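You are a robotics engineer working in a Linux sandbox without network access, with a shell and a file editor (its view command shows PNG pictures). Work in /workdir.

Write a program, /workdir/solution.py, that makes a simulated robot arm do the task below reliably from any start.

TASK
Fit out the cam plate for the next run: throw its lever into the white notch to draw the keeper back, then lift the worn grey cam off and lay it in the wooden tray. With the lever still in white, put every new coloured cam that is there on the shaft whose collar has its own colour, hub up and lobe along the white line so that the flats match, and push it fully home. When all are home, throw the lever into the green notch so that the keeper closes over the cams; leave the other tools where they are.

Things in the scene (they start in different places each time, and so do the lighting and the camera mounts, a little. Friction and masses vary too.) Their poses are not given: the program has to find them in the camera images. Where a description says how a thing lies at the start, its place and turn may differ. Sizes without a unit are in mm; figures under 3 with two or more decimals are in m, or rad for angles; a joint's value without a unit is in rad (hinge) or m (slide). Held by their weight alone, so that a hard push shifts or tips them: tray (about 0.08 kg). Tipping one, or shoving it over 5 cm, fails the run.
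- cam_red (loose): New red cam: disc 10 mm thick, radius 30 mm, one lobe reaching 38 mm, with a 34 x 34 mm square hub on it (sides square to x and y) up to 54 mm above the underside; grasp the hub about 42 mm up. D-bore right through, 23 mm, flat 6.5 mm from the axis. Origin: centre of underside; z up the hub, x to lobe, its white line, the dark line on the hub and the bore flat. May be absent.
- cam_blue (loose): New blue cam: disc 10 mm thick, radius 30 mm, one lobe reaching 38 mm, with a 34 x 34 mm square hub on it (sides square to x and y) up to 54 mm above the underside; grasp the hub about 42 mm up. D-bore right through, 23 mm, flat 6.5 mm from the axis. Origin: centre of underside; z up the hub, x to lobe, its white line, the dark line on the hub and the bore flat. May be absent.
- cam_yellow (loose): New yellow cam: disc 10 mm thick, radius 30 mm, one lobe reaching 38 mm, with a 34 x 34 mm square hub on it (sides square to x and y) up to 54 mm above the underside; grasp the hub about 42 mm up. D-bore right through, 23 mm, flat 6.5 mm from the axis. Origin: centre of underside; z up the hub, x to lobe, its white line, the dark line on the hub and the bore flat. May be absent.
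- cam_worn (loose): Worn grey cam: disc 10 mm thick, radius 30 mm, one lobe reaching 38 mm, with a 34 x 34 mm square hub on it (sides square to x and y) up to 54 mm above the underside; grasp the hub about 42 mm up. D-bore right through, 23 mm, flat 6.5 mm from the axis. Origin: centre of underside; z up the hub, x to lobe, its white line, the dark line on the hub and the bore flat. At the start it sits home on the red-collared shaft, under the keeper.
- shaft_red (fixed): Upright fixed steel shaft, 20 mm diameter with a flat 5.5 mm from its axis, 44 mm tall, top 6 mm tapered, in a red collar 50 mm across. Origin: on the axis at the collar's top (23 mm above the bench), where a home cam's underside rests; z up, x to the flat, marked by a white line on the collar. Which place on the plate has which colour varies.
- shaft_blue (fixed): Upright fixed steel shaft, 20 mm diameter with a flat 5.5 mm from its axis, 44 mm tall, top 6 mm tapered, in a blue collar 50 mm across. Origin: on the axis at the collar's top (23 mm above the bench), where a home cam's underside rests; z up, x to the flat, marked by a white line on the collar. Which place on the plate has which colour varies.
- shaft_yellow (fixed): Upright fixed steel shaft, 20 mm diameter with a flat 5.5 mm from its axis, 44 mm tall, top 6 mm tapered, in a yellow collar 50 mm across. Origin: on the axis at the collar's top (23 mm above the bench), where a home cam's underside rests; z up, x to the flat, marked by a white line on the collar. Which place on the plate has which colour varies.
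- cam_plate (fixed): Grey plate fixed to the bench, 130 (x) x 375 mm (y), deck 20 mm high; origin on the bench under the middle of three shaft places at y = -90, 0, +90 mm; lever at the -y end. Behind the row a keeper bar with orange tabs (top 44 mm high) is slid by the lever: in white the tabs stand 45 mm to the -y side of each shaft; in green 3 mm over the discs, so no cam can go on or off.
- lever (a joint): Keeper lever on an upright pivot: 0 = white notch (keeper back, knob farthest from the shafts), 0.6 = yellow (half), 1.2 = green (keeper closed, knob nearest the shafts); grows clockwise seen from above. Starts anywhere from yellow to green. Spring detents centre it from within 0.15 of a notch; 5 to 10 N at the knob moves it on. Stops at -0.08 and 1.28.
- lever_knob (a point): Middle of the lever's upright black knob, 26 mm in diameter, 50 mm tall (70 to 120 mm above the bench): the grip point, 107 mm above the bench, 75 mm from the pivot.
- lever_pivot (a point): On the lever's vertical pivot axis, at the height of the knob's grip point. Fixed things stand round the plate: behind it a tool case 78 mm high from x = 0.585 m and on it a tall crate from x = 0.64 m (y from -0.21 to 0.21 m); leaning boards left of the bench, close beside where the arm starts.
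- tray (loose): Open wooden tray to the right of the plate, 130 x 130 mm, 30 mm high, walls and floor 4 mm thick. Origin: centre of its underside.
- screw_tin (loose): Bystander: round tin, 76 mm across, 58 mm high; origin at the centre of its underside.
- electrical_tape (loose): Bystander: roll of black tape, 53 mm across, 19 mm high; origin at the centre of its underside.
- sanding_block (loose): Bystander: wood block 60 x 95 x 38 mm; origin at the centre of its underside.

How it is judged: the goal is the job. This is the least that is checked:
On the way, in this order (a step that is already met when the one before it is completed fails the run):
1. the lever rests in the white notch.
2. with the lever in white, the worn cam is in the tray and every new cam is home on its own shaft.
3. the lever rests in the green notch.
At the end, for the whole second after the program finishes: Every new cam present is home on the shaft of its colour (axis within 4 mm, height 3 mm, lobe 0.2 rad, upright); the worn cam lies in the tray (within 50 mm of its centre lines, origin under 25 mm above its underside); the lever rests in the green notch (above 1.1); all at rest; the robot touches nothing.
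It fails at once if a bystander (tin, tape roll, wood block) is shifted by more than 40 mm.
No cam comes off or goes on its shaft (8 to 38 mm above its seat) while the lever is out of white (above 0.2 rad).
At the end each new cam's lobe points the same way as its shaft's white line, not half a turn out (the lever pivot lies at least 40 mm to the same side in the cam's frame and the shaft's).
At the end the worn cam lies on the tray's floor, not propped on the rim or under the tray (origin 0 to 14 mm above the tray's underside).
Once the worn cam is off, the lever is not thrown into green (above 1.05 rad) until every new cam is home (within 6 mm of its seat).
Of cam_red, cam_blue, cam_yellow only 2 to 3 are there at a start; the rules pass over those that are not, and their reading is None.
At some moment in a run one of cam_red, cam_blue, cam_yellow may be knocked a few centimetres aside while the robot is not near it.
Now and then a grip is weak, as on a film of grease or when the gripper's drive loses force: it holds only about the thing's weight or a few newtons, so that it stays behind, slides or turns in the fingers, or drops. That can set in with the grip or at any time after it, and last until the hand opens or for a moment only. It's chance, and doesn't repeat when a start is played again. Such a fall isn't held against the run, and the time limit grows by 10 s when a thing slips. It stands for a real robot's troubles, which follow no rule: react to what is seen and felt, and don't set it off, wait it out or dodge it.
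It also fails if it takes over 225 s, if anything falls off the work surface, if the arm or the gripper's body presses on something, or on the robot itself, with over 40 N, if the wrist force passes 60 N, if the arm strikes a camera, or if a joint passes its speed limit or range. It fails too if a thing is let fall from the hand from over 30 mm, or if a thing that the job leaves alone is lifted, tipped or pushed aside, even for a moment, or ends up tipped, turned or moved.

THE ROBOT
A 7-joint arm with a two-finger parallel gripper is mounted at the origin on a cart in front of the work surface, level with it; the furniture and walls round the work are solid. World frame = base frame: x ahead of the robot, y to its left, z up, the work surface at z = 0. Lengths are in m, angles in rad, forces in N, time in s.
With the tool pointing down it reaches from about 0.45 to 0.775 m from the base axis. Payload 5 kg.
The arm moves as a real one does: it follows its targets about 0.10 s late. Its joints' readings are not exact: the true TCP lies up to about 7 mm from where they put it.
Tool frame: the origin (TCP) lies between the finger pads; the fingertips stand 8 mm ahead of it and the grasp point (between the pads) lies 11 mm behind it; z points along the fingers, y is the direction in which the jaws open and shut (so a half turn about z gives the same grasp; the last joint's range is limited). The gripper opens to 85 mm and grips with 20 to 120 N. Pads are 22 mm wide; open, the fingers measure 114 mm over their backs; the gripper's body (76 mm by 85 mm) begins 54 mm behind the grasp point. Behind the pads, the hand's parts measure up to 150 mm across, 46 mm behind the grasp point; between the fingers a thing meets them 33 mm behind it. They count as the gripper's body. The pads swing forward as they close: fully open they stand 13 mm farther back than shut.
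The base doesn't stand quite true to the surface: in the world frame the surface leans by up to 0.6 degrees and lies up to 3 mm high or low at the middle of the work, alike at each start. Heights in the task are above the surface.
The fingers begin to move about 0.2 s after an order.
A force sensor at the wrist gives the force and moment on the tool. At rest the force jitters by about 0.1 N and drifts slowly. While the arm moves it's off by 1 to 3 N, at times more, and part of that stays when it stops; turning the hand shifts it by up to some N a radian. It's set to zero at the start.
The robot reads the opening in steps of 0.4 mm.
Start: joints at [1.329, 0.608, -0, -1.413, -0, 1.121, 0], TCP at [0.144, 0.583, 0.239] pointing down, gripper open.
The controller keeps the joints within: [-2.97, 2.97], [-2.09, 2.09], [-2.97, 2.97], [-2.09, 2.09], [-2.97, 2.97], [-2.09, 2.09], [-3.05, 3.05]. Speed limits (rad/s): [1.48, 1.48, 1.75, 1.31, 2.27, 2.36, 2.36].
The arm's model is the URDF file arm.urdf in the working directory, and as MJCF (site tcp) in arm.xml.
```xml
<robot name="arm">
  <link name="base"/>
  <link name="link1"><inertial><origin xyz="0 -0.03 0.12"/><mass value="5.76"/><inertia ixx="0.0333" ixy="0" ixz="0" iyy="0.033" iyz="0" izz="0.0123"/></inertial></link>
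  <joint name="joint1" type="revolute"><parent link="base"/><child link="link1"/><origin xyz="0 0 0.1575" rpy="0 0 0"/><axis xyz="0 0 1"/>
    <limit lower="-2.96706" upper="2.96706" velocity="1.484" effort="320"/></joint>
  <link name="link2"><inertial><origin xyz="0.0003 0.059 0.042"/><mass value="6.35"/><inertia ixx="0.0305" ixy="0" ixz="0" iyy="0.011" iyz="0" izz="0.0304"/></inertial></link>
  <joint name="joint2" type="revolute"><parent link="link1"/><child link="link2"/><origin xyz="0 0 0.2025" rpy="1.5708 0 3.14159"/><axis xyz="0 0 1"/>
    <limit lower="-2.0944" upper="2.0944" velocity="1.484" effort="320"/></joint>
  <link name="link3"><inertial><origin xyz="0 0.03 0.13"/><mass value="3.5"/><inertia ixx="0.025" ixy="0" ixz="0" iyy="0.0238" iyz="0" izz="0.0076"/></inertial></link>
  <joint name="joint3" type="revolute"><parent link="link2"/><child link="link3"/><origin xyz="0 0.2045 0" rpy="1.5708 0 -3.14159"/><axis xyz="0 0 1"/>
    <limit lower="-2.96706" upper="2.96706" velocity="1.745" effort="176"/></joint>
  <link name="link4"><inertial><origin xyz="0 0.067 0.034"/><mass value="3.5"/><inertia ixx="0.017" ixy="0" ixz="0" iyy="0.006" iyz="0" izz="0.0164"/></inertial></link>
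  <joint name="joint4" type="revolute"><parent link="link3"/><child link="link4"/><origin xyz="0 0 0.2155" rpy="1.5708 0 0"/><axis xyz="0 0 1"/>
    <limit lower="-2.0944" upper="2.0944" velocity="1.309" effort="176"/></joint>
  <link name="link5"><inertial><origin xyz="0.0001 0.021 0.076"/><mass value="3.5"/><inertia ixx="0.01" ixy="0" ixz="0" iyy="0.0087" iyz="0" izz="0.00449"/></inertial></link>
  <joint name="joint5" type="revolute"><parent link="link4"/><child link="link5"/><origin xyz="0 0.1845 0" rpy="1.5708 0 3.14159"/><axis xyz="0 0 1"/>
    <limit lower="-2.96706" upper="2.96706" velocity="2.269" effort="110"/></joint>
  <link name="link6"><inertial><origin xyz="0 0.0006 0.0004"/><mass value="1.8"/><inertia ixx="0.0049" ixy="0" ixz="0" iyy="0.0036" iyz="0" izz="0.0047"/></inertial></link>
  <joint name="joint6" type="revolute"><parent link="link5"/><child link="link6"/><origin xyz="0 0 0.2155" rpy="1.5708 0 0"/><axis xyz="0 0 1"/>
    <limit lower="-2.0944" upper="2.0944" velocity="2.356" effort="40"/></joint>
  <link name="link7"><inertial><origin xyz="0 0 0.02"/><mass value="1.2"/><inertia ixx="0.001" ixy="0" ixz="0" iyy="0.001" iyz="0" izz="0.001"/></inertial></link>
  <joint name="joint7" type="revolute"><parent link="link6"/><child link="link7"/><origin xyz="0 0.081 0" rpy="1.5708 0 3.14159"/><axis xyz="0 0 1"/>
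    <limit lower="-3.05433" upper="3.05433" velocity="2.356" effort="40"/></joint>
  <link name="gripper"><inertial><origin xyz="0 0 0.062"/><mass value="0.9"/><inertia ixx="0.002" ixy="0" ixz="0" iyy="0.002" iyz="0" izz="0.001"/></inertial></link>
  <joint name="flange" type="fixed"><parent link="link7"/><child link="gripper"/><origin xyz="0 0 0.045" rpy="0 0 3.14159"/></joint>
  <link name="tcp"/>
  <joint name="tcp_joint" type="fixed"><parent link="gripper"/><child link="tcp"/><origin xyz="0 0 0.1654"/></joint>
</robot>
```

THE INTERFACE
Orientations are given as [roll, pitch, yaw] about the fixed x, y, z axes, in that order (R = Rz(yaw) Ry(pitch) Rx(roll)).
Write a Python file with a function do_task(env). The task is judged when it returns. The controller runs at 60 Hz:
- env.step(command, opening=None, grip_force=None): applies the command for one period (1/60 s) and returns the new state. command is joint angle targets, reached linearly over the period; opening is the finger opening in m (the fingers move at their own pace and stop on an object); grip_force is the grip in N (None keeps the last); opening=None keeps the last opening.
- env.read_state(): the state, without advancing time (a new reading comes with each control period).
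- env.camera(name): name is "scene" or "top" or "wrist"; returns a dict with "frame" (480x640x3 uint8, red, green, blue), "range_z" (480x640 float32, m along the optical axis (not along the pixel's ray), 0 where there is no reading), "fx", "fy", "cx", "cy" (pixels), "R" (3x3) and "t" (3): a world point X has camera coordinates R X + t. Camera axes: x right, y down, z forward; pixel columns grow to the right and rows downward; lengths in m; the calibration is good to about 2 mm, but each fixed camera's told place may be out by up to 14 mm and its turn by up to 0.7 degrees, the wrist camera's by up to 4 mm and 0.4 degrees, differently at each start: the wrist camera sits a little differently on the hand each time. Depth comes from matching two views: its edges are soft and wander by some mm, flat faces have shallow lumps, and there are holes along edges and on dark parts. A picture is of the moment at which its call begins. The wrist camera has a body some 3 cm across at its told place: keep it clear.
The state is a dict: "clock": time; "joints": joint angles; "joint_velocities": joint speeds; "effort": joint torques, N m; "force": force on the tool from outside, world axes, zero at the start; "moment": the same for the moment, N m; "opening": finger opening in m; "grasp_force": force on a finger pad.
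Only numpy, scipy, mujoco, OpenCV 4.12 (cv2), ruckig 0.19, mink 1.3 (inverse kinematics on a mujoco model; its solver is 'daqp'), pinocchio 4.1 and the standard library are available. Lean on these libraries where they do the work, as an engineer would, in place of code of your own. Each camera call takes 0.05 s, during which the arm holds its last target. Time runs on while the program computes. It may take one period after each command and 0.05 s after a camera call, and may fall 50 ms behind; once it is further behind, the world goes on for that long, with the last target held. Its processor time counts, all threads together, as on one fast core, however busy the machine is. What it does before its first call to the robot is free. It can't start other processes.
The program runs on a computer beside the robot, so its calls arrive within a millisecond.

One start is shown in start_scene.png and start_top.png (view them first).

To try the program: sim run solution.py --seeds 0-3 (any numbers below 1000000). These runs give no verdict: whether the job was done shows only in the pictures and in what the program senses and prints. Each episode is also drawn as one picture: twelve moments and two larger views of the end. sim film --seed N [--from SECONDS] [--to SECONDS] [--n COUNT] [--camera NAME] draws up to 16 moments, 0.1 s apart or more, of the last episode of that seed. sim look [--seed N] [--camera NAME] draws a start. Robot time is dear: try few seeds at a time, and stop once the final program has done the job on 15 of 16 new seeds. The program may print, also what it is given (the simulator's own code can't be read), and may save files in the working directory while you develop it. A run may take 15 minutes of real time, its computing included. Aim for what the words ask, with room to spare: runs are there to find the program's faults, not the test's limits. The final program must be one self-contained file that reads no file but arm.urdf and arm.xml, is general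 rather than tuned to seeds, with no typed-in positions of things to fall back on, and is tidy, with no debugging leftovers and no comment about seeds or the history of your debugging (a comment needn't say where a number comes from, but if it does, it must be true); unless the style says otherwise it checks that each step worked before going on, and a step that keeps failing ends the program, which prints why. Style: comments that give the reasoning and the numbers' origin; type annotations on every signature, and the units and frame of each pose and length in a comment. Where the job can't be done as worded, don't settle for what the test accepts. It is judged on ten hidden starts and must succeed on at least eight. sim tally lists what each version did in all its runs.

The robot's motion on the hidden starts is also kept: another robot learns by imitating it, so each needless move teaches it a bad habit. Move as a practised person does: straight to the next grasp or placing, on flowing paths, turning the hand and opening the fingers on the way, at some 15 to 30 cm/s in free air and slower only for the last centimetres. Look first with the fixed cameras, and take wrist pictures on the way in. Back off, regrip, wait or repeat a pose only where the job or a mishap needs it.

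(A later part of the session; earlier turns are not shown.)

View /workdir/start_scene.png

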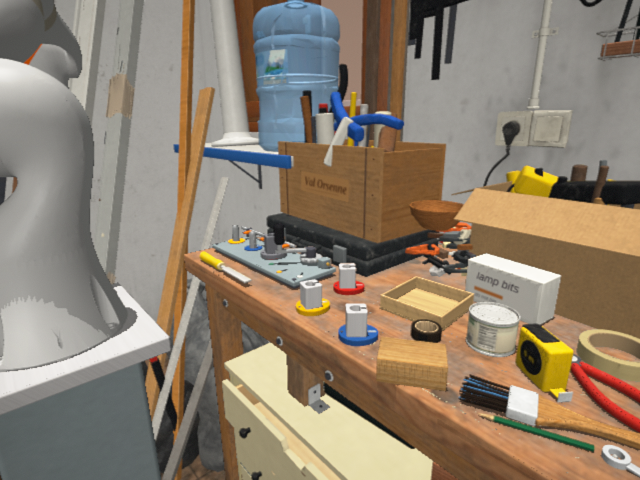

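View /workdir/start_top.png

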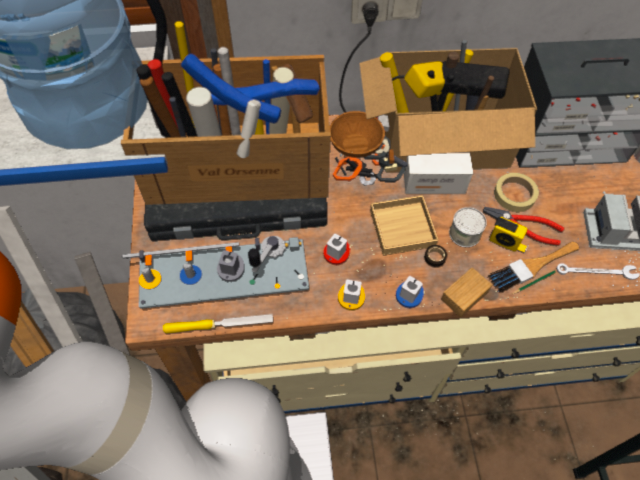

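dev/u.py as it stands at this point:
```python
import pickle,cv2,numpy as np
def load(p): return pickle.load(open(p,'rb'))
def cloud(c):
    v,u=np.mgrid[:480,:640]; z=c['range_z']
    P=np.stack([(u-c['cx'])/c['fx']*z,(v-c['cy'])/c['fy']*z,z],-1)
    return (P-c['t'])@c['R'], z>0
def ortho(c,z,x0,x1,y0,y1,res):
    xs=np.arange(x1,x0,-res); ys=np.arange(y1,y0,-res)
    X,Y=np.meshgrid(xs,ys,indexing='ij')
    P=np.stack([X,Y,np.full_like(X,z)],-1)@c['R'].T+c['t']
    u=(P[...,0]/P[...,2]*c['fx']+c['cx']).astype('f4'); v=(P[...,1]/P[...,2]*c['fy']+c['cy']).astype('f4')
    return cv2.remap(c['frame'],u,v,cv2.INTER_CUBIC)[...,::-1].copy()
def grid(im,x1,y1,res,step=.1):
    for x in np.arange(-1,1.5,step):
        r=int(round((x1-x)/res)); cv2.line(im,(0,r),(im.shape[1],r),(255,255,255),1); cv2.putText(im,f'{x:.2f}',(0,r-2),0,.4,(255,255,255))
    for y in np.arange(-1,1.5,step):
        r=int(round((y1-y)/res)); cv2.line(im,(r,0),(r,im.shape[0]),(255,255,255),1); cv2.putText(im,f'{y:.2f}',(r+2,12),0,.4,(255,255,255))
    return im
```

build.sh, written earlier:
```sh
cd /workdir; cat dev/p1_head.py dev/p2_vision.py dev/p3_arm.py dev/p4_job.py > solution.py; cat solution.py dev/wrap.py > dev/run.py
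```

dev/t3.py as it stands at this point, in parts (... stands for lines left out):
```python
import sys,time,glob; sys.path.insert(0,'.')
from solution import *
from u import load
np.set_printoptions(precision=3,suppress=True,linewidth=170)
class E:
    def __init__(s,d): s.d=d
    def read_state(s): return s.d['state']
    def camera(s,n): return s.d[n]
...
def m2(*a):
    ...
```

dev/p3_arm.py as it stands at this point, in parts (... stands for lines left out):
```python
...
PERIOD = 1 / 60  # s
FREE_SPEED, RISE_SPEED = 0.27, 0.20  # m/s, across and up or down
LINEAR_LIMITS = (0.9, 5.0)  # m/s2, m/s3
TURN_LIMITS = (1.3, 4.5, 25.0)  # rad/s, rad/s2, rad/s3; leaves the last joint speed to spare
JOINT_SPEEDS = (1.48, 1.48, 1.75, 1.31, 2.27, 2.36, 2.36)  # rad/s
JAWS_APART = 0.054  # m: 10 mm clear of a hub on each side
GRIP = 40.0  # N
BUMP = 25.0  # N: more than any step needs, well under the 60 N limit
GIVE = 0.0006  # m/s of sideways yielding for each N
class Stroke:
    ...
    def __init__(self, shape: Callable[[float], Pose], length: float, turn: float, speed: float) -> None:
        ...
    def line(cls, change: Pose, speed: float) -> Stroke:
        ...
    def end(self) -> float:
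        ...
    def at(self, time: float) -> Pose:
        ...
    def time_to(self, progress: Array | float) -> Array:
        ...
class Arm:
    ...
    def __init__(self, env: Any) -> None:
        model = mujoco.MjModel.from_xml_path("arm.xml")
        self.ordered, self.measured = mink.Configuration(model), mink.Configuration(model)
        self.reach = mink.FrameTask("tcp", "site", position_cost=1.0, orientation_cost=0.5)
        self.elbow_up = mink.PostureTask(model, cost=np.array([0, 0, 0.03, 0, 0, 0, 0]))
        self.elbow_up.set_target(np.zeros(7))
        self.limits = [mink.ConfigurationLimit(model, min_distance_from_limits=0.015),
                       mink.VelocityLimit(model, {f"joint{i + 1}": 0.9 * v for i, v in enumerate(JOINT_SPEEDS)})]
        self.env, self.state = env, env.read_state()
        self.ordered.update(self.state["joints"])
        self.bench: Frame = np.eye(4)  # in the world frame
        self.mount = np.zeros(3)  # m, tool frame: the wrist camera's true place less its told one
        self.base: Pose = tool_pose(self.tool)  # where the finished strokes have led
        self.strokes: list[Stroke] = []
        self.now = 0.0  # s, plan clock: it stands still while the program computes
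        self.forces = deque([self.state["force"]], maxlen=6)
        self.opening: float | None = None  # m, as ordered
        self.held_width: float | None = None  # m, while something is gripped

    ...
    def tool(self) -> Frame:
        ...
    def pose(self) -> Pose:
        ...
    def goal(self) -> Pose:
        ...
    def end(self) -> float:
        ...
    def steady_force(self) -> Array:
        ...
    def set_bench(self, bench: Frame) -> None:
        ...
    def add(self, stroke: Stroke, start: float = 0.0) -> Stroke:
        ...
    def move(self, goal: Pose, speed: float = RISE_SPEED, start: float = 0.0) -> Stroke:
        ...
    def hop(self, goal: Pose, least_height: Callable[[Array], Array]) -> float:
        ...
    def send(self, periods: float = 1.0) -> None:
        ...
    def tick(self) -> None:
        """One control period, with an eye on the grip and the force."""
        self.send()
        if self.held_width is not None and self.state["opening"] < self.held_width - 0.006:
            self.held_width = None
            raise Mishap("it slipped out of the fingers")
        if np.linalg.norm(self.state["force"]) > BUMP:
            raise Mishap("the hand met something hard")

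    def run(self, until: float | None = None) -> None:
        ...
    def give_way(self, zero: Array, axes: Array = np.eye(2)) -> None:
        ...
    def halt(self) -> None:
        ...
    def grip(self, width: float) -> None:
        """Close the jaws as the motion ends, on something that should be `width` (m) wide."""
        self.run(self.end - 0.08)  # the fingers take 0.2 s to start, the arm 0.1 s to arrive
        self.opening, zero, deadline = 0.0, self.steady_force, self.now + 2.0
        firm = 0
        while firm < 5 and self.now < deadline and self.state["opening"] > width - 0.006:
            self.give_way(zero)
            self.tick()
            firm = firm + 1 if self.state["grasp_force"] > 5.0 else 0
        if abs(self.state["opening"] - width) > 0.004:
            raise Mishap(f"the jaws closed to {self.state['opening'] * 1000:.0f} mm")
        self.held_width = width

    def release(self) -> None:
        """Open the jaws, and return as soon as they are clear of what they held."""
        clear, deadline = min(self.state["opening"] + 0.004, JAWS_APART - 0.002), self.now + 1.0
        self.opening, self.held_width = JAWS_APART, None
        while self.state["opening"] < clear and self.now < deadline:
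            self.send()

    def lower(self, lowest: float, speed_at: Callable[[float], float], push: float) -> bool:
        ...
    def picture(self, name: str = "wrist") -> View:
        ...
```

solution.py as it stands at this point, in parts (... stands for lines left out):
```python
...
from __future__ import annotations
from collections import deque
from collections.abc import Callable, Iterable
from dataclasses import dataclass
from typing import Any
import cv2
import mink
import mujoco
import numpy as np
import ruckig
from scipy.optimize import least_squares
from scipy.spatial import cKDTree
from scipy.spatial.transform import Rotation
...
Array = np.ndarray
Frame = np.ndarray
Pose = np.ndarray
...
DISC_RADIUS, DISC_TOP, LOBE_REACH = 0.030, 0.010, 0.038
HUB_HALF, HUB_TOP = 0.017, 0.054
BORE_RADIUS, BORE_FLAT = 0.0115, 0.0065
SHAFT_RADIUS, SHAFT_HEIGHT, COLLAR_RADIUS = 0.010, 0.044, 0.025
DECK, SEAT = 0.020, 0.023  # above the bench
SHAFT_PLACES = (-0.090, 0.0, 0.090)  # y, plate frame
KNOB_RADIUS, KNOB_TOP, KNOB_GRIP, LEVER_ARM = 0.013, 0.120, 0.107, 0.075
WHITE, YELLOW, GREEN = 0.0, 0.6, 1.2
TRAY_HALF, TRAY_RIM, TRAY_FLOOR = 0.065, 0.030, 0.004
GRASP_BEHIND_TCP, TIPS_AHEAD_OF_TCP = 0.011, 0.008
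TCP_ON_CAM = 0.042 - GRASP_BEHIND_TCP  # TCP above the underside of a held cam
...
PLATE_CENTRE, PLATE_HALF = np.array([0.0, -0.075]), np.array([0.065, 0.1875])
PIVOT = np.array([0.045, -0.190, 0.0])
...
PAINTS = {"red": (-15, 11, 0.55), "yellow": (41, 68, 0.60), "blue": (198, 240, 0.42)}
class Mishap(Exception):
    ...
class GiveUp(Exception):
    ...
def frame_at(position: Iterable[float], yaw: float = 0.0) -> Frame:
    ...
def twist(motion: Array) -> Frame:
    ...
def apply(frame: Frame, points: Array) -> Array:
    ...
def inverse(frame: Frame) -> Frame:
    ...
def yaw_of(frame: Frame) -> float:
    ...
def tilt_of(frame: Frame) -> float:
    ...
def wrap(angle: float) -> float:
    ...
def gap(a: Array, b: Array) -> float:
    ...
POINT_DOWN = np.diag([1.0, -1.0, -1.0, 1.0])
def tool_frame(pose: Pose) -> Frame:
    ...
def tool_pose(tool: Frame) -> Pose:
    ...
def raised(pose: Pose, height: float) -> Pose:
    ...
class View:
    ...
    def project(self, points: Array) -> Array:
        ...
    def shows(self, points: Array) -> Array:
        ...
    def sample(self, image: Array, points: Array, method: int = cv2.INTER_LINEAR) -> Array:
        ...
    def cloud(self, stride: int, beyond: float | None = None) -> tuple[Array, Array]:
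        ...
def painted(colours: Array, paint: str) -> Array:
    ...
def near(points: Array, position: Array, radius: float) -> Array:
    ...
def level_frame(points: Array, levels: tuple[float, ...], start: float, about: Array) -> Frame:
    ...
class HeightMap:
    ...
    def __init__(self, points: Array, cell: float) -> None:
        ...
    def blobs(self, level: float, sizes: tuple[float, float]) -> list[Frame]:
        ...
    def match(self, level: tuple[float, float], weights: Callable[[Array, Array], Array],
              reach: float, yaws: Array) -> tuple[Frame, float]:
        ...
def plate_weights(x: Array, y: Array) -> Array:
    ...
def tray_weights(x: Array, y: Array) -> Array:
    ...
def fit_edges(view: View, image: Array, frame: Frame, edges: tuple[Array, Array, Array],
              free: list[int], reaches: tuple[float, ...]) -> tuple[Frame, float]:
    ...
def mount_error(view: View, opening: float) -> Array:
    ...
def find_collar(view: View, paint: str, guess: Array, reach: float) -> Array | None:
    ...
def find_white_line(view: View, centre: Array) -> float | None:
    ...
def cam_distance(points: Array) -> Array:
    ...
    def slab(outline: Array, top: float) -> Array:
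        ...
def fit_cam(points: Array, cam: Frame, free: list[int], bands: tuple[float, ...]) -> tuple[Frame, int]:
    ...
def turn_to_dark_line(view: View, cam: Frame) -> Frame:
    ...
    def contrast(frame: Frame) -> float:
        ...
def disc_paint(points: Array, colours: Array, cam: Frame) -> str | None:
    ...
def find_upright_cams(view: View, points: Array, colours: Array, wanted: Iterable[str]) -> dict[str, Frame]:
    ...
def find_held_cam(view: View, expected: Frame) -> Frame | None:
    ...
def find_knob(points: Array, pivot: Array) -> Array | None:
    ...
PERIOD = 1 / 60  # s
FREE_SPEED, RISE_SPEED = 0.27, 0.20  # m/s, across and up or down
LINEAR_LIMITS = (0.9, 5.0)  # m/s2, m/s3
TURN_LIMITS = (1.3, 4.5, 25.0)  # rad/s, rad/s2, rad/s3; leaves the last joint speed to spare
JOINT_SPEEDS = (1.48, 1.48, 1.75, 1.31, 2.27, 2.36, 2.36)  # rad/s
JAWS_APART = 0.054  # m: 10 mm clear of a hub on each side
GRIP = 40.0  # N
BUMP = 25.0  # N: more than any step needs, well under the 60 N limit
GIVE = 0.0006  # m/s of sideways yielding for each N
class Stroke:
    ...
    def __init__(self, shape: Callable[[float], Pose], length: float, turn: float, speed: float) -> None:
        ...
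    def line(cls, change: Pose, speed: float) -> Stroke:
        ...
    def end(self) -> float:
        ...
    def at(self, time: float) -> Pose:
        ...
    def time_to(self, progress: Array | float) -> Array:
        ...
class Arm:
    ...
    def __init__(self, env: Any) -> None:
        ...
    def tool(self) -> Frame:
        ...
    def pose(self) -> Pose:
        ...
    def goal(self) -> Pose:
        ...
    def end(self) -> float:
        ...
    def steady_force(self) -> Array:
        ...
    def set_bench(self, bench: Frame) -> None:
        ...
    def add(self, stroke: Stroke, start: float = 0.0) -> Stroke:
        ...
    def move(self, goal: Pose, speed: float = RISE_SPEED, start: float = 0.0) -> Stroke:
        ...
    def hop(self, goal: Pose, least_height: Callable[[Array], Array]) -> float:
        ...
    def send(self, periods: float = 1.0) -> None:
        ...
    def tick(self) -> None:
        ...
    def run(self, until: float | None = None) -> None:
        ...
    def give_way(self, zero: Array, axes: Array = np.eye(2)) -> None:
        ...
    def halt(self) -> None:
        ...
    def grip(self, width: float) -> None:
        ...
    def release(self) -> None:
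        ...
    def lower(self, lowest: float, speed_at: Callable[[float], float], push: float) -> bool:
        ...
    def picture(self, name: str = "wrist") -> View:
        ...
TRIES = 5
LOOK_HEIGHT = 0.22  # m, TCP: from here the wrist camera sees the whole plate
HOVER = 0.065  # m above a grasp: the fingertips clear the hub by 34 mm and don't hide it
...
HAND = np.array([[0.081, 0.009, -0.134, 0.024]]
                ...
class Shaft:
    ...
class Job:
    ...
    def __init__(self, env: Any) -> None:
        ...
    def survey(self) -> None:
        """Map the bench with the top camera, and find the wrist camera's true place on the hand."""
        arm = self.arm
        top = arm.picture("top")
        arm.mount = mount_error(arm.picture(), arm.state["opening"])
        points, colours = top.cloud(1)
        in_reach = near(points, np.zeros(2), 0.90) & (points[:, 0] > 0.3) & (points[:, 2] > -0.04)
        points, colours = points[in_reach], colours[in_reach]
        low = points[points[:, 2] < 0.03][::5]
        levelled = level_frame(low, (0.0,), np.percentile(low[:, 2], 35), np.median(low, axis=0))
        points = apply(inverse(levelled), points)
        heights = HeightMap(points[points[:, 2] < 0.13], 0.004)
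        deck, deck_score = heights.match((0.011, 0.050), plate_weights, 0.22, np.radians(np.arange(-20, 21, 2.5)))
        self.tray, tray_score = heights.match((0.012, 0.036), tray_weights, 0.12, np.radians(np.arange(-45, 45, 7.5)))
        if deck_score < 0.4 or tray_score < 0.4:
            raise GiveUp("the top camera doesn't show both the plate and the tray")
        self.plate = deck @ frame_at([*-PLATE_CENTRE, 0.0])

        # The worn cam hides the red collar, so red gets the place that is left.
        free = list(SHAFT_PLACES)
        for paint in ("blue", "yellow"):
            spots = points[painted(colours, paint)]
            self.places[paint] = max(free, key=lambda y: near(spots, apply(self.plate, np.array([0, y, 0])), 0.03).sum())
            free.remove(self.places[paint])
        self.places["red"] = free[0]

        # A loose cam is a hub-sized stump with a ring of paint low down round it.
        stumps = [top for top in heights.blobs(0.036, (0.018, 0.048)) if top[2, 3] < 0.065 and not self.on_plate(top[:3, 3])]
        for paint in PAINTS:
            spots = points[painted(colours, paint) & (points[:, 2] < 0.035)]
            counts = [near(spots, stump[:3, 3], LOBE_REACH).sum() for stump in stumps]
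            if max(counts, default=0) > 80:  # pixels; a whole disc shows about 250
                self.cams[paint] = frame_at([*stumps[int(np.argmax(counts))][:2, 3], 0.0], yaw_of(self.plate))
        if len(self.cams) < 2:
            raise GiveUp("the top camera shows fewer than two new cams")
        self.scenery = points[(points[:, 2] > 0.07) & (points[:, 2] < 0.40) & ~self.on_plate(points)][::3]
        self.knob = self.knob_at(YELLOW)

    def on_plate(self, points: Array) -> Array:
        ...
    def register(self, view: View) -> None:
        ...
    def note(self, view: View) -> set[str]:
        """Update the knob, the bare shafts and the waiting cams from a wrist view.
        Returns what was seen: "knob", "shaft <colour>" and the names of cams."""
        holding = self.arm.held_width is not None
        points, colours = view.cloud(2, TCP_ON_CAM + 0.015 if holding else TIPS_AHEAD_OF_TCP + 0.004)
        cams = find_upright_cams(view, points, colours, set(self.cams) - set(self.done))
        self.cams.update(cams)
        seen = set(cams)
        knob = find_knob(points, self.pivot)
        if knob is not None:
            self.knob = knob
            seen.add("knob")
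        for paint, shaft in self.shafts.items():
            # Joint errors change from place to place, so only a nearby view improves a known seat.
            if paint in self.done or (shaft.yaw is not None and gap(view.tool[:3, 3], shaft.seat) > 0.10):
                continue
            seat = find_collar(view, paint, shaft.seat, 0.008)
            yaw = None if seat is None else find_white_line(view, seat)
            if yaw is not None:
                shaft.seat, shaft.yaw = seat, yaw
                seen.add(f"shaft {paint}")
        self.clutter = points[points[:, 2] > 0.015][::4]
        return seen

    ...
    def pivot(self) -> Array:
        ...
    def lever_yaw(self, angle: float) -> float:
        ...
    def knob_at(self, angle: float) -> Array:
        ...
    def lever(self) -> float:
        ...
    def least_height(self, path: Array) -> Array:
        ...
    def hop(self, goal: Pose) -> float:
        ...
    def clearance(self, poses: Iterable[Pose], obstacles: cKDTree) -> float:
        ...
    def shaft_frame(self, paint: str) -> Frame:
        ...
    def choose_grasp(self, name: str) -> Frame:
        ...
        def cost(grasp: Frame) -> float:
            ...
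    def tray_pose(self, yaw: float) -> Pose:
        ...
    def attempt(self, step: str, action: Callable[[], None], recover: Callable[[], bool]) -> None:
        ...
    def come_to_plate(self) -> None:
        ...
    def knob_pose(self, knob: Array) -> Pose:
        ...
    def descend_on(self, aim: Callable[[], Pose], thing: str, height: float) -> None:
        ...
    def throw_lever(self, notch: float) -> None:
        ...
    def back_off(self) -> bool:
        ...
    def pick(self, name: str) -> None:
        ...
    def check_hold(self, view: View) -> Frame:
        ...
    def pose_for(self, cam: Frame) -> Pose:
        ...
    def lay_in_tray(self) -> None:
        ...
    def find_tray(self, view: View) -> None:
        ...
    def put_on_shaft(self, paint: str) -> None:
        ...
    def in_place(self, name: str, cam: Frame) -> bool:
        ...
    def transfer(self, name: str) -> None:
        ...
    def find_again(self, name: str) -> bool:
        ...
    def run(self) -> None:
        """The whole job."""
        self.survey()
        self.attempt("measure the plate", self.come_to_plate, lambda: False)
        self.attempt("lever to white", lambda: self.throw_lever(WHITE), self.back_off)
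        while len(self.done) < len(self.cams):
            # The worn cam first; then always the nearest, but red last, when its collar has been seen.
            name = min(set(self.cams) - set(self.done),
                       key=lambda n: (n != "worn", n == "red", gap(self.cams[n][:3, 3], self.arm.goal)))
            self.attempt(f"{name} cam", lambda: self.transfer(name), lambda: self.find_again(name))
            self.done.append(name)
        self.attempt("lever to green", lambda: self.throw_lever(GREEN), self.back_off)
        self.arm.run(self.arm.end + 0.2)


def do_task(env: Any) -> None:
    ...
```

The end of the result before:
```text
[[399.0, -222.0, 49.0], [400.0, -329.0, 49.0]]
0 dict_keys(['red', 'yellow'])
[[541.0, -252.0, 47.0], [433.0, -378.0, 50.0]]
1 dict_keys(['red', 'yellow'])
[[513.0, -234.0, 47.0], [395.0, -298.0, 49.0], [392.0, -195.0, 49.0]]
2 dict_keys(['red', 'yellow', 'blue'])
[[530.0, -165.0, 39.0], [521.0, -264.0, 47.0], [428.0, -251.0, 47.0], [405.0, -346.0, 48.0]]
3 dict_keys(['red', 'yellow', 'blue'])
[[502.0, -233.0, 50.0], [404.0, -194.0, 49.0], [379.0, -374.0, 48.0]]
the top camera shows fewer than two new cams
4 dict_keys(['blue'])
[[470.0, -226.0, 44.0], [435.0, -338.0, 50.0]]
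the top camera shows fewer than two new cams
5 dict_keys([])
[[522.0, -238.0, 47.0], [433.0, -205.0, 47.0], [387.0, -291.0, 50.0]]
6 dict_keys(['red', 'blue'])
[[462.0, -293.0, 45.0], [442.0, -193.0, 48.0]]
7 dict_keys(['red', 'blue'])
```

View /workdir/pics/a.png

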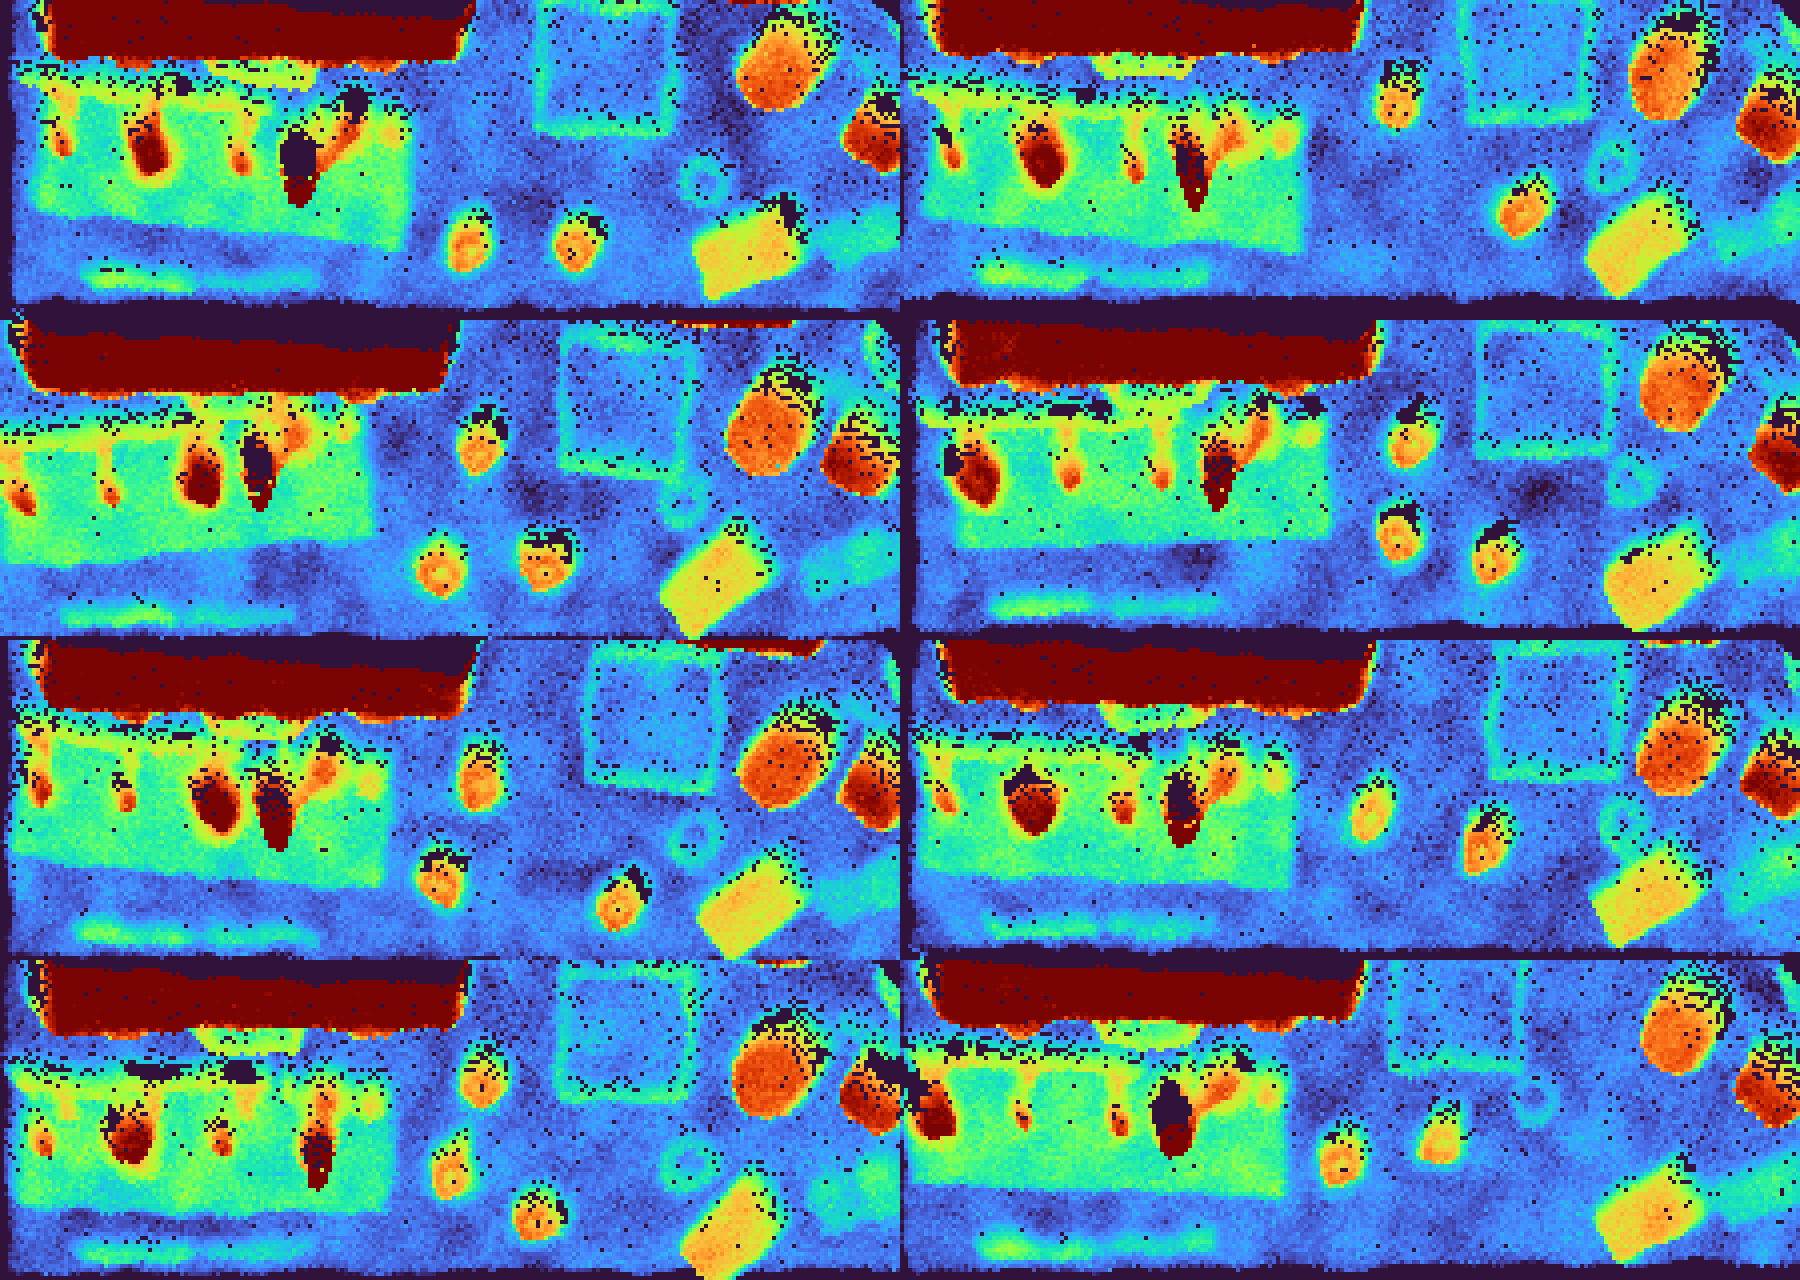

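```bash
cd /workdir; sed -i 's/heights.blobs(0.036, (0.018, 0.048))/heights.blobs(0.034, (0.015, 0.070))/; s/set(self.cams) - set(self.done))$/{"worn", *PAINTS} - set(self.done))/' dev/p4_job.py; grep -n "set(self.done)" dev/p4_job.py; sh dev/build.sh; sed 's/^            if max(counts, default=0) > 80/            print(paint,sorted(counts)[-2:],end="")\n&/' solution.py > /tmp/solution.py; sed "s#insert(0,'.')#insert(0,'/tmp')#" dev/t3.py > dev/t5.py; python dev/t5.py | sed 's/np.int64//g' | cut -c1-150;  sim run dev/run.py --seeds 2-2
```

```text
109:        cams = find_upright_cams(view, points, colours, {"worn", *PAINTS} - set(self.done))
387:            name = min(set(self.cams) - set(self.done),
  score 0.65  score 0.73red [(1), (240)]yellow [(190), (270)]blue [(0), (0)]data/s0.pkl 0.15 [0.492 0.095] -0.09 [ 0.581 -0.36 ] 0.0 {'blue': -0.09, '
  score 0.66  score 0.66red [(0), (219)]yellow [(0), (236)]blue [(0), (0)]data/s1.pkl 0.13 [0.483 0.101] -0.09 [ 0.593 -0.382] 0.0 {'blue': 0.09, 'yel
  score 0.61  score 0.57red [(0), (224)]yellow [(0), (265)]blue [(0), (253)]data/s2.pkl 0.14 [0.473 0.138] 0.09 [ 0.559 -0.376] -0.13 {'blue': 0.09, '
  score 0.62  score 0.67red [(0), (235)]yellow [(0), (236)]blue [(0), (241)]data/s3.pkl 0.14 [0.486 0.079] 0.04 [ 0.581 -0.4  ] 0.0 {'blue': 0.0, 'yel
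  score 0.6  score 0.54red [(0), (245)]yellow [(0), (278)]blue [(0), (237)]data/s4.pkl 0.13 [0.483 0.116] -0.09 [ 0.568 -0.407] 0.0 {'blue': 0.09, 'ye
  score 0.69  score 0.69red [(0), (227)]yellow [(0), (0)]blue [(0), (227)]data/s5.pkl 0.13 [0.474 0.111] -0.04 [ 0.575 -0.408] 0.0 {'blue': -0.09, 'ye
  score 0.65  score 0.74red [(0), (224)]yellow [(139), (250)]blue [(0), (147)]data/s6.pkl 0.13 [0.468 0.114] -0.04 [ 0.573 -0.381] 0.0 {'blue': 0.09, 
  score 0.62  score 0.65red [(0), (249)]yellow [(0), (0)]blue [(0), (237)]data/s7.pkl 0.13 [0.488 0.124] -0.04 [ 0.604 -0.311] 0.0 {'blue': 0.0, 'yell
seed 2: ran (20.97 s, 0.12 s of it while the program computed)
  peaks (forces smoothed over 0.04 s; joint_speed as a share of its limit): {'wrist_N': 10.56, 'joint_speed': 0.76}
  printed:
        . 2.7 #2 20ms knob 1.219 r75.7; shaft blue [485.6 183.6] -0.639; shaft yellow [470.    5.7] 0.126; worn [477.   95.7  22.5] -0.813
      2.7 s  measure the plate: done
        . 3.5 #3 20ms knob 1.203 r74.9; shaft yellow [469.4   3.5] 0.138; worn [476.7  94.6  21.4] -0.797
        . 6.9 #4 16ms knob 0.019 r74.6; red [ 534.4 -253.6   -1.6] -0.015
      6.9 s  lever to white: done
        . 8.3 #5 20ms shaft yellow [469.6   7.8] 0.122; worn [477.2  96.7  21.8] -0.792
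      9.3 s  worn cam: the hand met something hard
        . 10.5 #6 28ms shaft blue [484.5 185. ] -0.639; shaft yellow [469.6   7.2] 0.126; worn [477.2  96.9  22.1] -0.802
        . 10.6 #7 27ms shaft blue [484.5 184.9] -0.638; shaft yellow [469.6   7.2] 0.130; worn [477.3  96.9  22.1] -0.798
     11.9 s  worn cam: the hand met something hard
        . 13.1 #8 28ms shaft blue [484.5 185.1] -0.640; shaft yellow [469.6   7.3] 0.127; worn [477.1  96.9  22.1] -0.784
        . 13.2 #9 24ms shaft blue [484.6 184.9] -0.639; shaft yellow [469.7   7.2] 0.127; worn [477.5  97.1  22.1] -0.787
     14.5 s  worn cam: the hand met something hard
        . 15.7 #10 28ms shaft blue [484.5 185. ] -0.637; shaft yellow [469.6   7.2] 0.129; worn [477.5  97.1  22.2] -0.784
        . 15.8 #11 26ms shaft blue [484.6 184.9] -0.637; shaft yellow [469.6   7.2] 0.129; worn [477.3  97.   22.1] -0.777
     17.1 s  worn cam: the hand met something hard
        . 18.3 #12 28ms shaft blue [484.5 185. ] -0.638; shaft yellow [469.6   7.2] 0.128; worn [477.4  97.   22.2] -0.766
        . 18.4 #13 28ms shaft blue [484.5 184.9] -0.638; shaft yellow [469.7   7.2] 0.130; worn [477.2  96.7  22.2] -0.768
     19.7 s  worn cam: the hand met something hard
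    Stopped: worn cam failed 5 times
    log 174955 plate [477.8  94.6   0. ] yaw -0.087 tilt 0.000 tray [ 583.3 -392.1    0. ] yaw 0.000 tilt 0.000 mount [ 3.1 -0.4 -0.3]
seed 2 drawn, picture: /workdir/pics/film_10_2.png
1 run
```

```bash
cd /workdir; cat > dev/lg.py <<'E'
import sys;from u import *
np.set_printoptions(precision=1,suppress=True,linewidth=170)
import mujoco
m=mujoco.MjModel.from_xml_path('arm.xml');D=mujoco.MjData(m)
def fk(q): D.qpos[:]=q;mujoco.mj_kinematics(m,D);return D.site_xpos[0].copy()
log,p=load(f'data/run_{sys.argv[1]}.pkl')
for x,q,s,o in [l for l in log if float(sys.argv[2])<=l[2]['clock']<=float(sys.argv[3])][::int(sys.argv[4])]:
    print(f"{s['clock']:.2f}",x[:3]*1000,f"{x[3]:.2f}",'lag',(fk(s['joints'])-fk(q))*1000,'F',s['force'],'M',s['moment']*10,f"op {s['opening']*1000:.1f} g {s['grasp_force']:.1f}",o)
E
python dev/lg.py 174955 3.4 7 4; python dev/lg.py 174955 8.3 9.5 2
```

```text
3.40 [448.6 -34.8 174.3] -0.62 lag [ 0.3 17.1 14.2] F [-0.2 -0.9  0.6] M [-0.6 -0.1 -0. ] op 54.1 g 0.0 0.054
3.47 [448.5 -42.8 165.8] -0.67 lag [ 0.2 13.  12.6] F [-1.5 -1.3 -0.1] M [-0.8  0.  -0.1] op 54.1 g 0.0 0.054
3.58 [448.5 -48.9 158.7] -0.70 lag [-0.1  4.8  5.4] F [-0.2 -2.2 -1.1] M [-1.1  0.5 -0. ] op 54.1 g 0.0 0.054
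3.65 [448.4 -49.8 157.2] -0.70 lag [-0.1  2.4  3.1] F [-0.2 -1.5 -1.2] M [-0.4  0.   0. ] op 54.1 g 0.0 0.054
3.72 [448.4 -50.5 154.1] -0.69 lag [-0.   1.3  3.8] F [-0.5 -0.9  0.3] M [-0.1 -0.  -0.1] op 54.1 g 0.0 0.054
3.78 [448.4 -50.9 147.6] -0.69 lag [0.  0.8 7.5] F [-0.8  0.3  1.7] M [-0.1  0.  -0.1] op 54.1 g 0.0 0.054
3.85 [448.3 -50.9 138.1] -0.69 lag [ 0.1  0.3 11.6] F [-0.5 -0.3  2.7] M [-0.1  0.1  0. ] op 54.1 g 0.0 0.054
3.92 [448.3 -50.9 127.1] -0.69 lag [ 0.1  0.2 14.4] F [-0.2  0.2  1.5] M [-0.1  0.1  0. ] op 54.1 g 0.0 0.054
3.98 [448.3 -50.9 116.1] -0.69 lag [ 0.1  0.2 15.2] F [0.7 0.6 0.1] M [ 0.   0.1 -0. ] op 54.1 g 0.0 0.054
4.05 [448.3 -50.9 106.6] -0.69 lag [-0.   0.1 14. ] F [ 1.3 -0.9 -1.1] M [-0. -0.  0.] op 54.1 g 0.0 0.054
4.12 [448.3 -50.9 100. ] -0.69 lag [ 0.   0.1 10.7] F [-0.7 -0.7 -0.4] M [-0.1 -0.   0. ] op 54.1 g 0.0 0.054
4.18 [448.3 -50.9  96.9] -0.69 lag [-0.2  0.1  6.2] F [-1.6  0.1 -1.1] M [-0.   0.1 -0. ] op 54.1 g 0.0 0.054
4.25 [448.3 -50.9  96. ] -0.69 lag [-0.2  0.   2.6] F [ 0.2 -0.1 -1.2] M [-0.   0.1  0.1] op 54.1 g 0.0 0.0
4.32 [448.3 -50.9  96. ] -0.69 lag [-0.2  0.   0.7] F [ 0.  -0.1 -0.5] M [-0.   0.1  0. ] op 54.1 g 0.0 0.0
4.38 [448.3 -50.9  96. ] -0.69 lag [-0.1  0.   0.1] F [ 0.3 -0.2  0.1] M [-0.1  0.1 -0. ] op 54.1 g 0.0 0.0
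4.45 [448.3 -50.9  96. ] -0.69 lag [-0. -0.  0.] F [ 0.4 -0.   0.1] M [-0.1  0.1  0.1] op 50.3 g 0.0 0.0
4.52 [448.3 -50.9  96. ] -0.69 lag [-0.  0.  0.] F [ 0.4 -0.1  0.2] M [-0.   0.1  0. ] op 40.8 g 0.0 0.0
4.58 [448.3 -50.9  96. ] -0.69 lag [0. 0. 0.] F [0.4 0.1 0.4] M [-0.1  0.1  0.1] op 30.6 g 0.0 0.0
4.65 [448.3 -50.9  96. ] -0.69 lag [0.  0.  0.1] F [-1.   1.4  9.2] M [4.  2.7 0.2] op 24.2 g 43.1 0.0
4.72 [448.3 -50.9  96. ] -0.69 lag [0.1 0.  0.1] F [-0.8  1.3  7. ] M [3.3 2.3 0. ] op 24.2 g 42.8 0.0
4.78 [448.2 -51.   96. ] -0.69 lag [0.2 0.2 0.1] F [-0.7  1.4  7. ] M [3.4 2.2 0.1] op 24.2 g 42.8 0.0
4.85 [447.7 -51.7  96. ] -0.68 lag [0.6 0.8 0.1] F [-0.5  2.1  6.6] M [ 4.5  1.8 -0.2] op 24.2 g 42.7 0.0
4.92 [446.4 -53.4  96. ] -0.65 lag [1.6 2.  0.1] F [-0.2  4.3  5.7] M [10.1  0.2 -1.5] op 24.2 g 42.7 0.0
4.98 [444.3 -56.3  96. ] -0.60 lag [2.7 3.7 0.1] F [0.1 4.8 4.3] M [10.4 -0.4 -2.4] op 24.2 g 42.6 0.0
5.05 [441.6 -60.5  96. ] -0.53 lag [3.5 5.5 0. ] F [-1.2  4.8  4.8] M [ 9.9  0.9 -1.9] op 24.2 g 42.6 0.0
5.12 [438.7 -65.8  96. ] -0.45 lag [3.9 7.1 0. ] F [-0.9  3.7  4.4] M [ 9.2  1.  -1.2] op 24.2 g 42.6 0.0
5.18 [436.2 -71.8  96. ] -0.37 lag [3.8 8.1 0. ] F [-0.7  3.5  3.8] M [ 8.4  0.7 -0.1] op 24.2 g 42.5 0.0
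5.25 [434.1 -77.9  96. ] -0.28 lag [3.3 8.7 0. ] F [0.7 3.9 3.9] M [ 7.7 -0.4  1. ] op 24.2 g 42.4 0.0
5.32 [432.6 -84.2  96. ] -0.19 lag [ 2.6  8.9 -0. ] F [1.  3.3 1.4] M [ 6.7 -2.2  2. ] op 24.2 g 42.3 0.0
5.38 [431.6 -90.7  96. ] -0.11 lag [2.  9.1 0. ] F [2.1 3.1 0.3] M [ 5.7 -5.4  2.9] op 24.2 g 42.2 0.0
5.45 [431.2 -97.1  96. ] -0.02 lag [ 1.2  9.2 -0. ] F [ 3.   1.6 -0.4] M [ 5.2 -7.4  3.6] op 24.2 g 42.0 0.0
5.52 [ 431.4 -103.6   96. ] 0.07 lag [ 0.3  9.4 -0.1] F [ 2.1  8.8 -0.4] M [19.1 -8.7  1.8] op 24.2 g 41.9 0.0
5.58 [ 432.2 -110.1   96. ] 0.15 lag [-0.5  9.5 -0.1] F [ 2.1  8.9 -1.1] M [16.5 -8.1  2.1] op 24.2 g 41.8 0.0
5.65 [ 433.6 -116.4   96. ] 0.24 lag [-1.3  9.4 -0.1] F [ 3.7  7.9 -3.1] M [16.2 -8.9  2.9] op 24.2 g 41.7 0.0
5.72 [ 435.6 -122.4   96. ] 0.32 lag [-2.   8.9 -0.1] F [ 4.7  6.8 -2.6] M [15.9 -8.5  3.6] op 24.2 g 41.7 0.0
5.78 [ 437.7 -127.5   96. ] 0.40 lag [-2.5  8.  -0.1] F [ 3.5  7.2 -2.7] M [15.4 -7.6  4.3] op 24.2 g 41.6 0.0
5.85 [ 439.6 -131.3   96. ] 0.45 lag [-2.6  6.4 -0.1] F [ 2.9  6.1 -3.3] M [15.2 -6.7  5. ] op 24.2 g 41.6 0.0
5.92 [ 440.9 -133.6   96. ] 0.49 lag [-2.   4.5 -0.1] F [ 2.5  5.5 -3.2] M [14.9 -5.8  5.5] op 24.2 g 41.6 0.0
5.98 [ 441.7 -134.7   96. ] 0.51 lag [-1.3  2.7 -0.1] F [ 2.7  6.2 -3.3] M [14.5 -4.8  5.8] op 24.2 g 41.7 0.0
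6.05 [ 442. -135.   96.] 0.51 lag [-0.7  1.4 -0.1] F [-0.9  8.  -1.2] M [17.5  0.7  5.3] op 24.2 g 41.8 0.0
6.12 [ 442. -135.   96.] 0.51 lag [-0.5  0.8 -0.1] F [-2.6  9.8  1.1] M [20.4  4.9  3.4] op 24.2 g 42.2 0.054
6.18 [ 442. -135.   96.] 0.51 lag [-0.4  0.7 -0.1] F [-3.   9.7  1.3] M [19.7  5.8  2.8] op 24.2 g 42.2 0.054
6.25 [ 442. -135.   96.] 0.51 lag [-0.4  0.6 -0.1] F [-2.9  9.3  1.2] M [19.4  6.1  2.6] op 24.2 g 42.2 0.054
6.32 [ 442. -135.   96.] 0.51 lag [-0.4  0.6 -0.2] F [-2.8  4.9 -4.8] M [ 8.2  3.6 -0.3] op 25.7 g 1.8 0.054
6.38 [ 442. -135.   96.] 0.51 lag [-0.1  0.1 -0.1] F [-0.1 -0.4 -0.1] M [-0.1 -0.  -0. ] op 35.2 g 0.0 0.054
6.45 [ 442.  -135.    96.8] 0.51 lag [ 0.   0.  -0.8] F [-0.1 -0.3 -0.1] M [-0.1  0.1 -0. ] op 45.0 g 0.0 0.054
6.52 [ 442.  -135.    99.9] 0.51 lag [-0.   0.  -3.2] F [-0.3 -0.6 -0.8] M [-0.1  0.  -0. ] op 53.7 g 0.0 0.054
6.58 [ 442.  -135.   106.2] 0.51 lag [-0.1 -0.  -7.2] F [ 0.3 -0.4 -1.8] M [-0.1  0.1  0. ] op 54.1 g 0.0 0.054
6.65 [ 442.  -135.   115.1] 0.51 lag [ -0.  -0. -11.] F [-0.3 -0.7 -2.3] M [-0.1  0.1  0. ] op 54.1 g 0.0 0.054
6.72 [ 442. -135.  125.] 0.51 lag [ -0.   -0.1 -13.2] F [ 1.   0.4 -2. ] M [ 0.   0.1 -0. ] op 54.1 g 0.0 0.054
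6.78 [ 442.  -135.   134.5] 0.51 lag [  0.1  -0.2 -13.3] F [ 0.5 -0.1 -0.7] M [-0.   0.1  0. ] op 54.1 g 0.0 0.054
6.85 [ 442. -135.  142.] 0.51 lag [  0.2  -0.1 -11.4] F [ 0.6 -0.1  0.9] M [-0.   0.1 -0. ] op 54.1 g 0.0 0.054
6.92 [ 442.  -135.   147.1] 0.51 lag [ 0.2 -0.1 -8.4] F [-0.  -0.5  1.7] M [-0.  -0.1 -0.1] op 54.1 g 0.0 0.054
8.33 [476.6  93.7 118.5] -0.79 lag [-0.9 -5.5  5.6] F [ 0.3  2.7 -2. ] M [ 1.6 -0.2 -0. ] op 54.1 g 0.0 0.054
8.37 [476.7  94.4 117.6] -0.79 lag [-0.8 -4.   4.3] F [-0.3  0.4 -0.1] M [ 0.4 -0.1  0.1] op 54.1 g 0.0 0.054
8.40 [476.8  95.  116.9] -0.80 lag [-0.6 -2.9  3.3] F [ 0.5  0.7 -0.8] M [ 0.5 -0.   0. ] op 54.1 g 0.0 0.054
8.43 [477.   95.6 116. ] -0.79 lag [-0.6 -2.3  2.8] F [ 0.3 -0.1 -1. ] M [ 0.4 -0.   0. ] op 54.1 g 0.0 0.054
8.47 [477.1  96.2 114.5] -0.79 lag [-0.5 -1.9  3.2] F [ 0.5 -0.4 -0.1] M [ 0.2 -0.  -0.1] op 54.1 g 0.0 0.054
8.50 [477.2  96.6 112.2] -0.79 lag [-0.4 -1.5  4.5] F [-0.  -0.6  0.3] M [ 0.2  0.  -0. ] op 54.1 g 0.0 0.054
8.53 [477.2  96.7 108.9] -0.79 lag [-0.2 -1.   6.4] F [0.2 0.3 1.2] M [0.2 0.  0. ] op 54.1 g 0.0 0.054
8.57 [477.2  96.7 104.8] -0.79 lag [-0.1 -0.4  8.7] F [ 0.  -0.2  1.1] M [0.3 0.  0. ] op 54.1 g 0.0 0.054
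8.60 [477.2  96.7  99.9] -0.79 lag [-0.  -0.1 10.8] F [ 0.4 -0.1  0.9] M [0.2 0.1 0.1] op 54.1 g 0.0 0.054
8.63 [477.2  96.7  94.6] -0.79 lag [ 0.   0.1 12.7] F [ 0.4 -0.6  1.1] M [0.1 0.1 0.1] op 54.1 g 0.0 0.054
8.67 [477.2  96.7  89. ] -0.79 lag [ 0.1  0.2 14.2] F [0.3 0.4 1.1] M [ 0.1  0.  -0. ] op 54.1 g 0.0 0.054
8.70 [477.2  96.7  83.2] -0.79 lag [ 0.1  0.2 15.2] F [ 0.1 -0.3  0.5] M [ 0. -0. -0.] op 54.1 g 0.0 0.054
8.73 [477.2  96.7  77.5] -0.79 lag [ 0.1  0.2 15.6] F [ 1.2 -0.6 -0.8] M [-0.  0.  0.] op 54.1 g 0.0 0.054
8.77 [477.2  96.7  72. ] -0.79 lag [ 0.   0.2 15.6] F [-0.3 -0.2 -0.4] M [0. 0. 0.] op 54.1 g 0.0 0.054
8.80 [477.2  96.7  67. ] -0.79 lag [-0.   0.2 15.1] F [ 0.1 -0.4  0.7] M [-0.1  0.1  0.1] op 54.1 g 0.0 0.054
8.83 [477.2  96.7  62.6] -0.79 lag [-0.   0.2 14. ] F [-0.8 -0.8 -0.1] M [-0.   0.1 -0. ] op 54.1 g 0.0 0.054
8.87 [477.2  96.7  59. ] -0.79 lag [-0.1  0.2 12.4] F [-0.3 -0.2 -0.5] M [-0.  0. -0.] op 54.1 g 0.0 0.054
8.90 [477.2  96.7  56.3] -0.79 lag [-0.1  0.1 10.3] F [ 0.1  0.1 -1. ] M [ 0.  0. -0.] op 54.1 g 0.0 0.054
8.93 [477.2  96.7  54.5] -0.79 lag [-0.1  0.1  8. ] F [-0.4  0.3 -1.9] M [ 0.1  0.1 -0. ] op 54.1 g 0.0 0.054
8.97 [477.2  96.7  53.5] -0.79 lag [-0.2  0.   5.8] F [-0.5 -0.3 -2. ] M [ 0.  0. -0.] op 54.1 g 0.0 0.054
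9.00 [477.2  96.7  53. ] -0.79 lag [-0.2  0.   3.9] F [-1.  -0.2 -1.2] M [0.1 0.  0. ] op 54.1 g 0.0 0.0
9.03 [477.2  96.7  52.8] -0.79 lag [-0.2 -0.   2.3] F [-0.7 -0.2 -1.7] M [ 0.  0. -0.] op 54.1 g 0.0 0.0
9.07 [477.2  96.7  52.8] -0.79 lag [-0.2 -0.   1.2] F [-0.2 -0.4 -1. ] M [-0. -0. -0.] op 54.1 g 0.0 0.0
9.10 [477.2  96.7  52.8] -0.79 lag [-0.1 -0.   0.6] F [-0.3 -0.  -0.5] M [-0.   0.1 -0.1] op 54.1 g 0.0 0.0
9.13 [477.2  96.7  52.8] -0.79 lag [-0.1  0.   0.3] F [-0.3 -0.4 -0.6] M [ 0.1  0.1 -0. ] op 54.1 g 0.0 0.0
9.17 [477.2  96.7  52.8] -0.79 lag [-0.1 -0.   0.1] F [-0.3 -0.5 -0.2] M [0.1 0.1 0.1] op 54.1 g 0.0 0.0
9.20 [477.2  96.7  52.8] -0.79 lag [-0.  0.  0.] F [-0.3 -0.3 -0.3] M [0.1 0.  0. ] op 52.5 g 0.0 0.0
9.23 [477.2  96.7  52.8] -0.79 lag [-0.1  0.  -0. ] F [-0.3 -0.4 -0.1] M [ 0.1 -0.   0. ] op 48.0 g 0.0 0.0
9.27 [477.2  96.7  52.8] -0.79 lag [-0. -0. -0.] F [-0.3 -0.4 -0.2] M [ 0.1 -0.   0. ] op 43.1 g 0.0 0.0
9.30 [477.2  96.7  52.8] -0.79 lag [-0.  0. -0.] F [-0.3 -0.5 -0.3] M [0.1 0.  0.1] op 38.2 g 0.0 0.0
9.33 [477.2  96.7  52.8] -0.79 lag [-0.  0.  0.] F [-2.5  2.8 35.3] M [9.9 0.8 0.1] op 33.6 g 32.8 0.0
9.37 [477.2  96.7  52.8] -0.79 lag [0.2 0.1 0.1] F [-0.9 -0.1  3.4] M [0.4 1.5 0.1] op 33.6 g 39.5 0.054
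9.40 [477.2  96.7  52.8] -0.79 lag [0.1 0.  0.1] F [-0.7 -0.1  5.8] M [ 0.9 -0.1  0. ] op 33.6 g 39.9 0.054
9.43 [477.2  96.7  52.8] -0.79 lag [0.2 0.  0.1] F [-0.5  0.1  5.3] M [1.  0.1 0.1] op 33.6 g 39.9 0.054
9.47 [477.2  96.7  52.8] -0.79 lag [0.1 0.1 0.1] F [-0.6 -0.1  5.2] M [1.1 0.  0. ] op 33.6 g 39.9 0.054
9.50 [477.2  96.7  52.8] -0.79 lag [0.1 0.  0.1] F [-0.4 -0.1  5.1] M [1.1 0.1 0.1] op 33.6 g 39.9 0.054
```

```bash
cd /workdir; python - <<'E'
s=open('dev/p3_arm.py').read()
s=s.replace('''        if np.linalg.norm(self.state["force"]) > BUMP:
''','''        if all(np.linalg.norm(self.forces[-i]) > BUMP for i in (1, 2)):  # closing pads make one-period spikes
''').replace('deque([self.state["force"]], maxlen=6)','deque([self.state["force"]] * 6, maxlen=6)')
s=s.replace("self.end - 0.08)","self.end - 0.16)").replace('self.state["opening"] + 0.004, JAWS','self.state["opening"] + 0.002, JAWS')
open('dev/p3_arm.py','w').write(s)
E
sh dev/build.sh; sim run dev/run.py --seeds 2-2
```

```text
seed 2: stopped at 19.94 s: the force at the wrist passed 60 N (19.94 s, 0.14 s of it while the program computed)
  peaks (forces smoothed over 0.04 s; joint_speed as a share of its limit): {'wrist_N': 60.12, 'joint_speed': 0.77}
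  printed:
        . 2.7 #2 24ms knob 1.234 r76.5; shaft blue [485.6 183.5] -0.639; shaft yellow [470.1   5.7] 0.127; worn [476.8  95.5  22.6] -0.798
      2.7 s  measure the plate: done
        . 3.5 #3 20ms knob 1.216 r75.2; shaft yellow [469.3   3.6] 0.134; worn [476.7  94.5  21.4] -0.787
        . 6.9 #4 20ms knob 0.015 r73.7; red [ 534.1 -253.8   -1.5] -0.007; yellow [ 423.8 -379.3   -0.9] 0.464
      6.9 s  lever to white: done
        . 8.2 #5 20ms shaft yellow [469.7   7.7] 0.129; worn [477.1  96.5  21.8] -0.800
        . 11.8 #6 held [-0.7 -0.  27.2] at [ 557.6 -321.3   96.7] yaw -1.100 tilt 0.011
        . 11.8 #6 12ms yellow [ 423.6 -382.1   -2. ] 0.482
        . 13.0 #7 held [-0.5 -0.  37.4] at [ 5.691e+02 -3.889e+02  2.000e-01] yaw -1.150 tilt 0.014
     13.3 s  worn cam: done
        . 14.4 #8 16ms yellow [ 422.5 -382.7   -2.5] 0.460
        . 17.6 #9 held [ 0.  -0.  31.7] at [464.7 -35.5 132.7] yaw 0.165 tilt 0.003
        . 17.6 #9 8ms 
        . 19.8 #10 held [ 0.1 -0.  31.7] at [469.5   7.5  20.8] yaw 0.128 tilt 0.003
seed 2 drawn, picture: /workdir/pics/film_11_2.png
1 run
```

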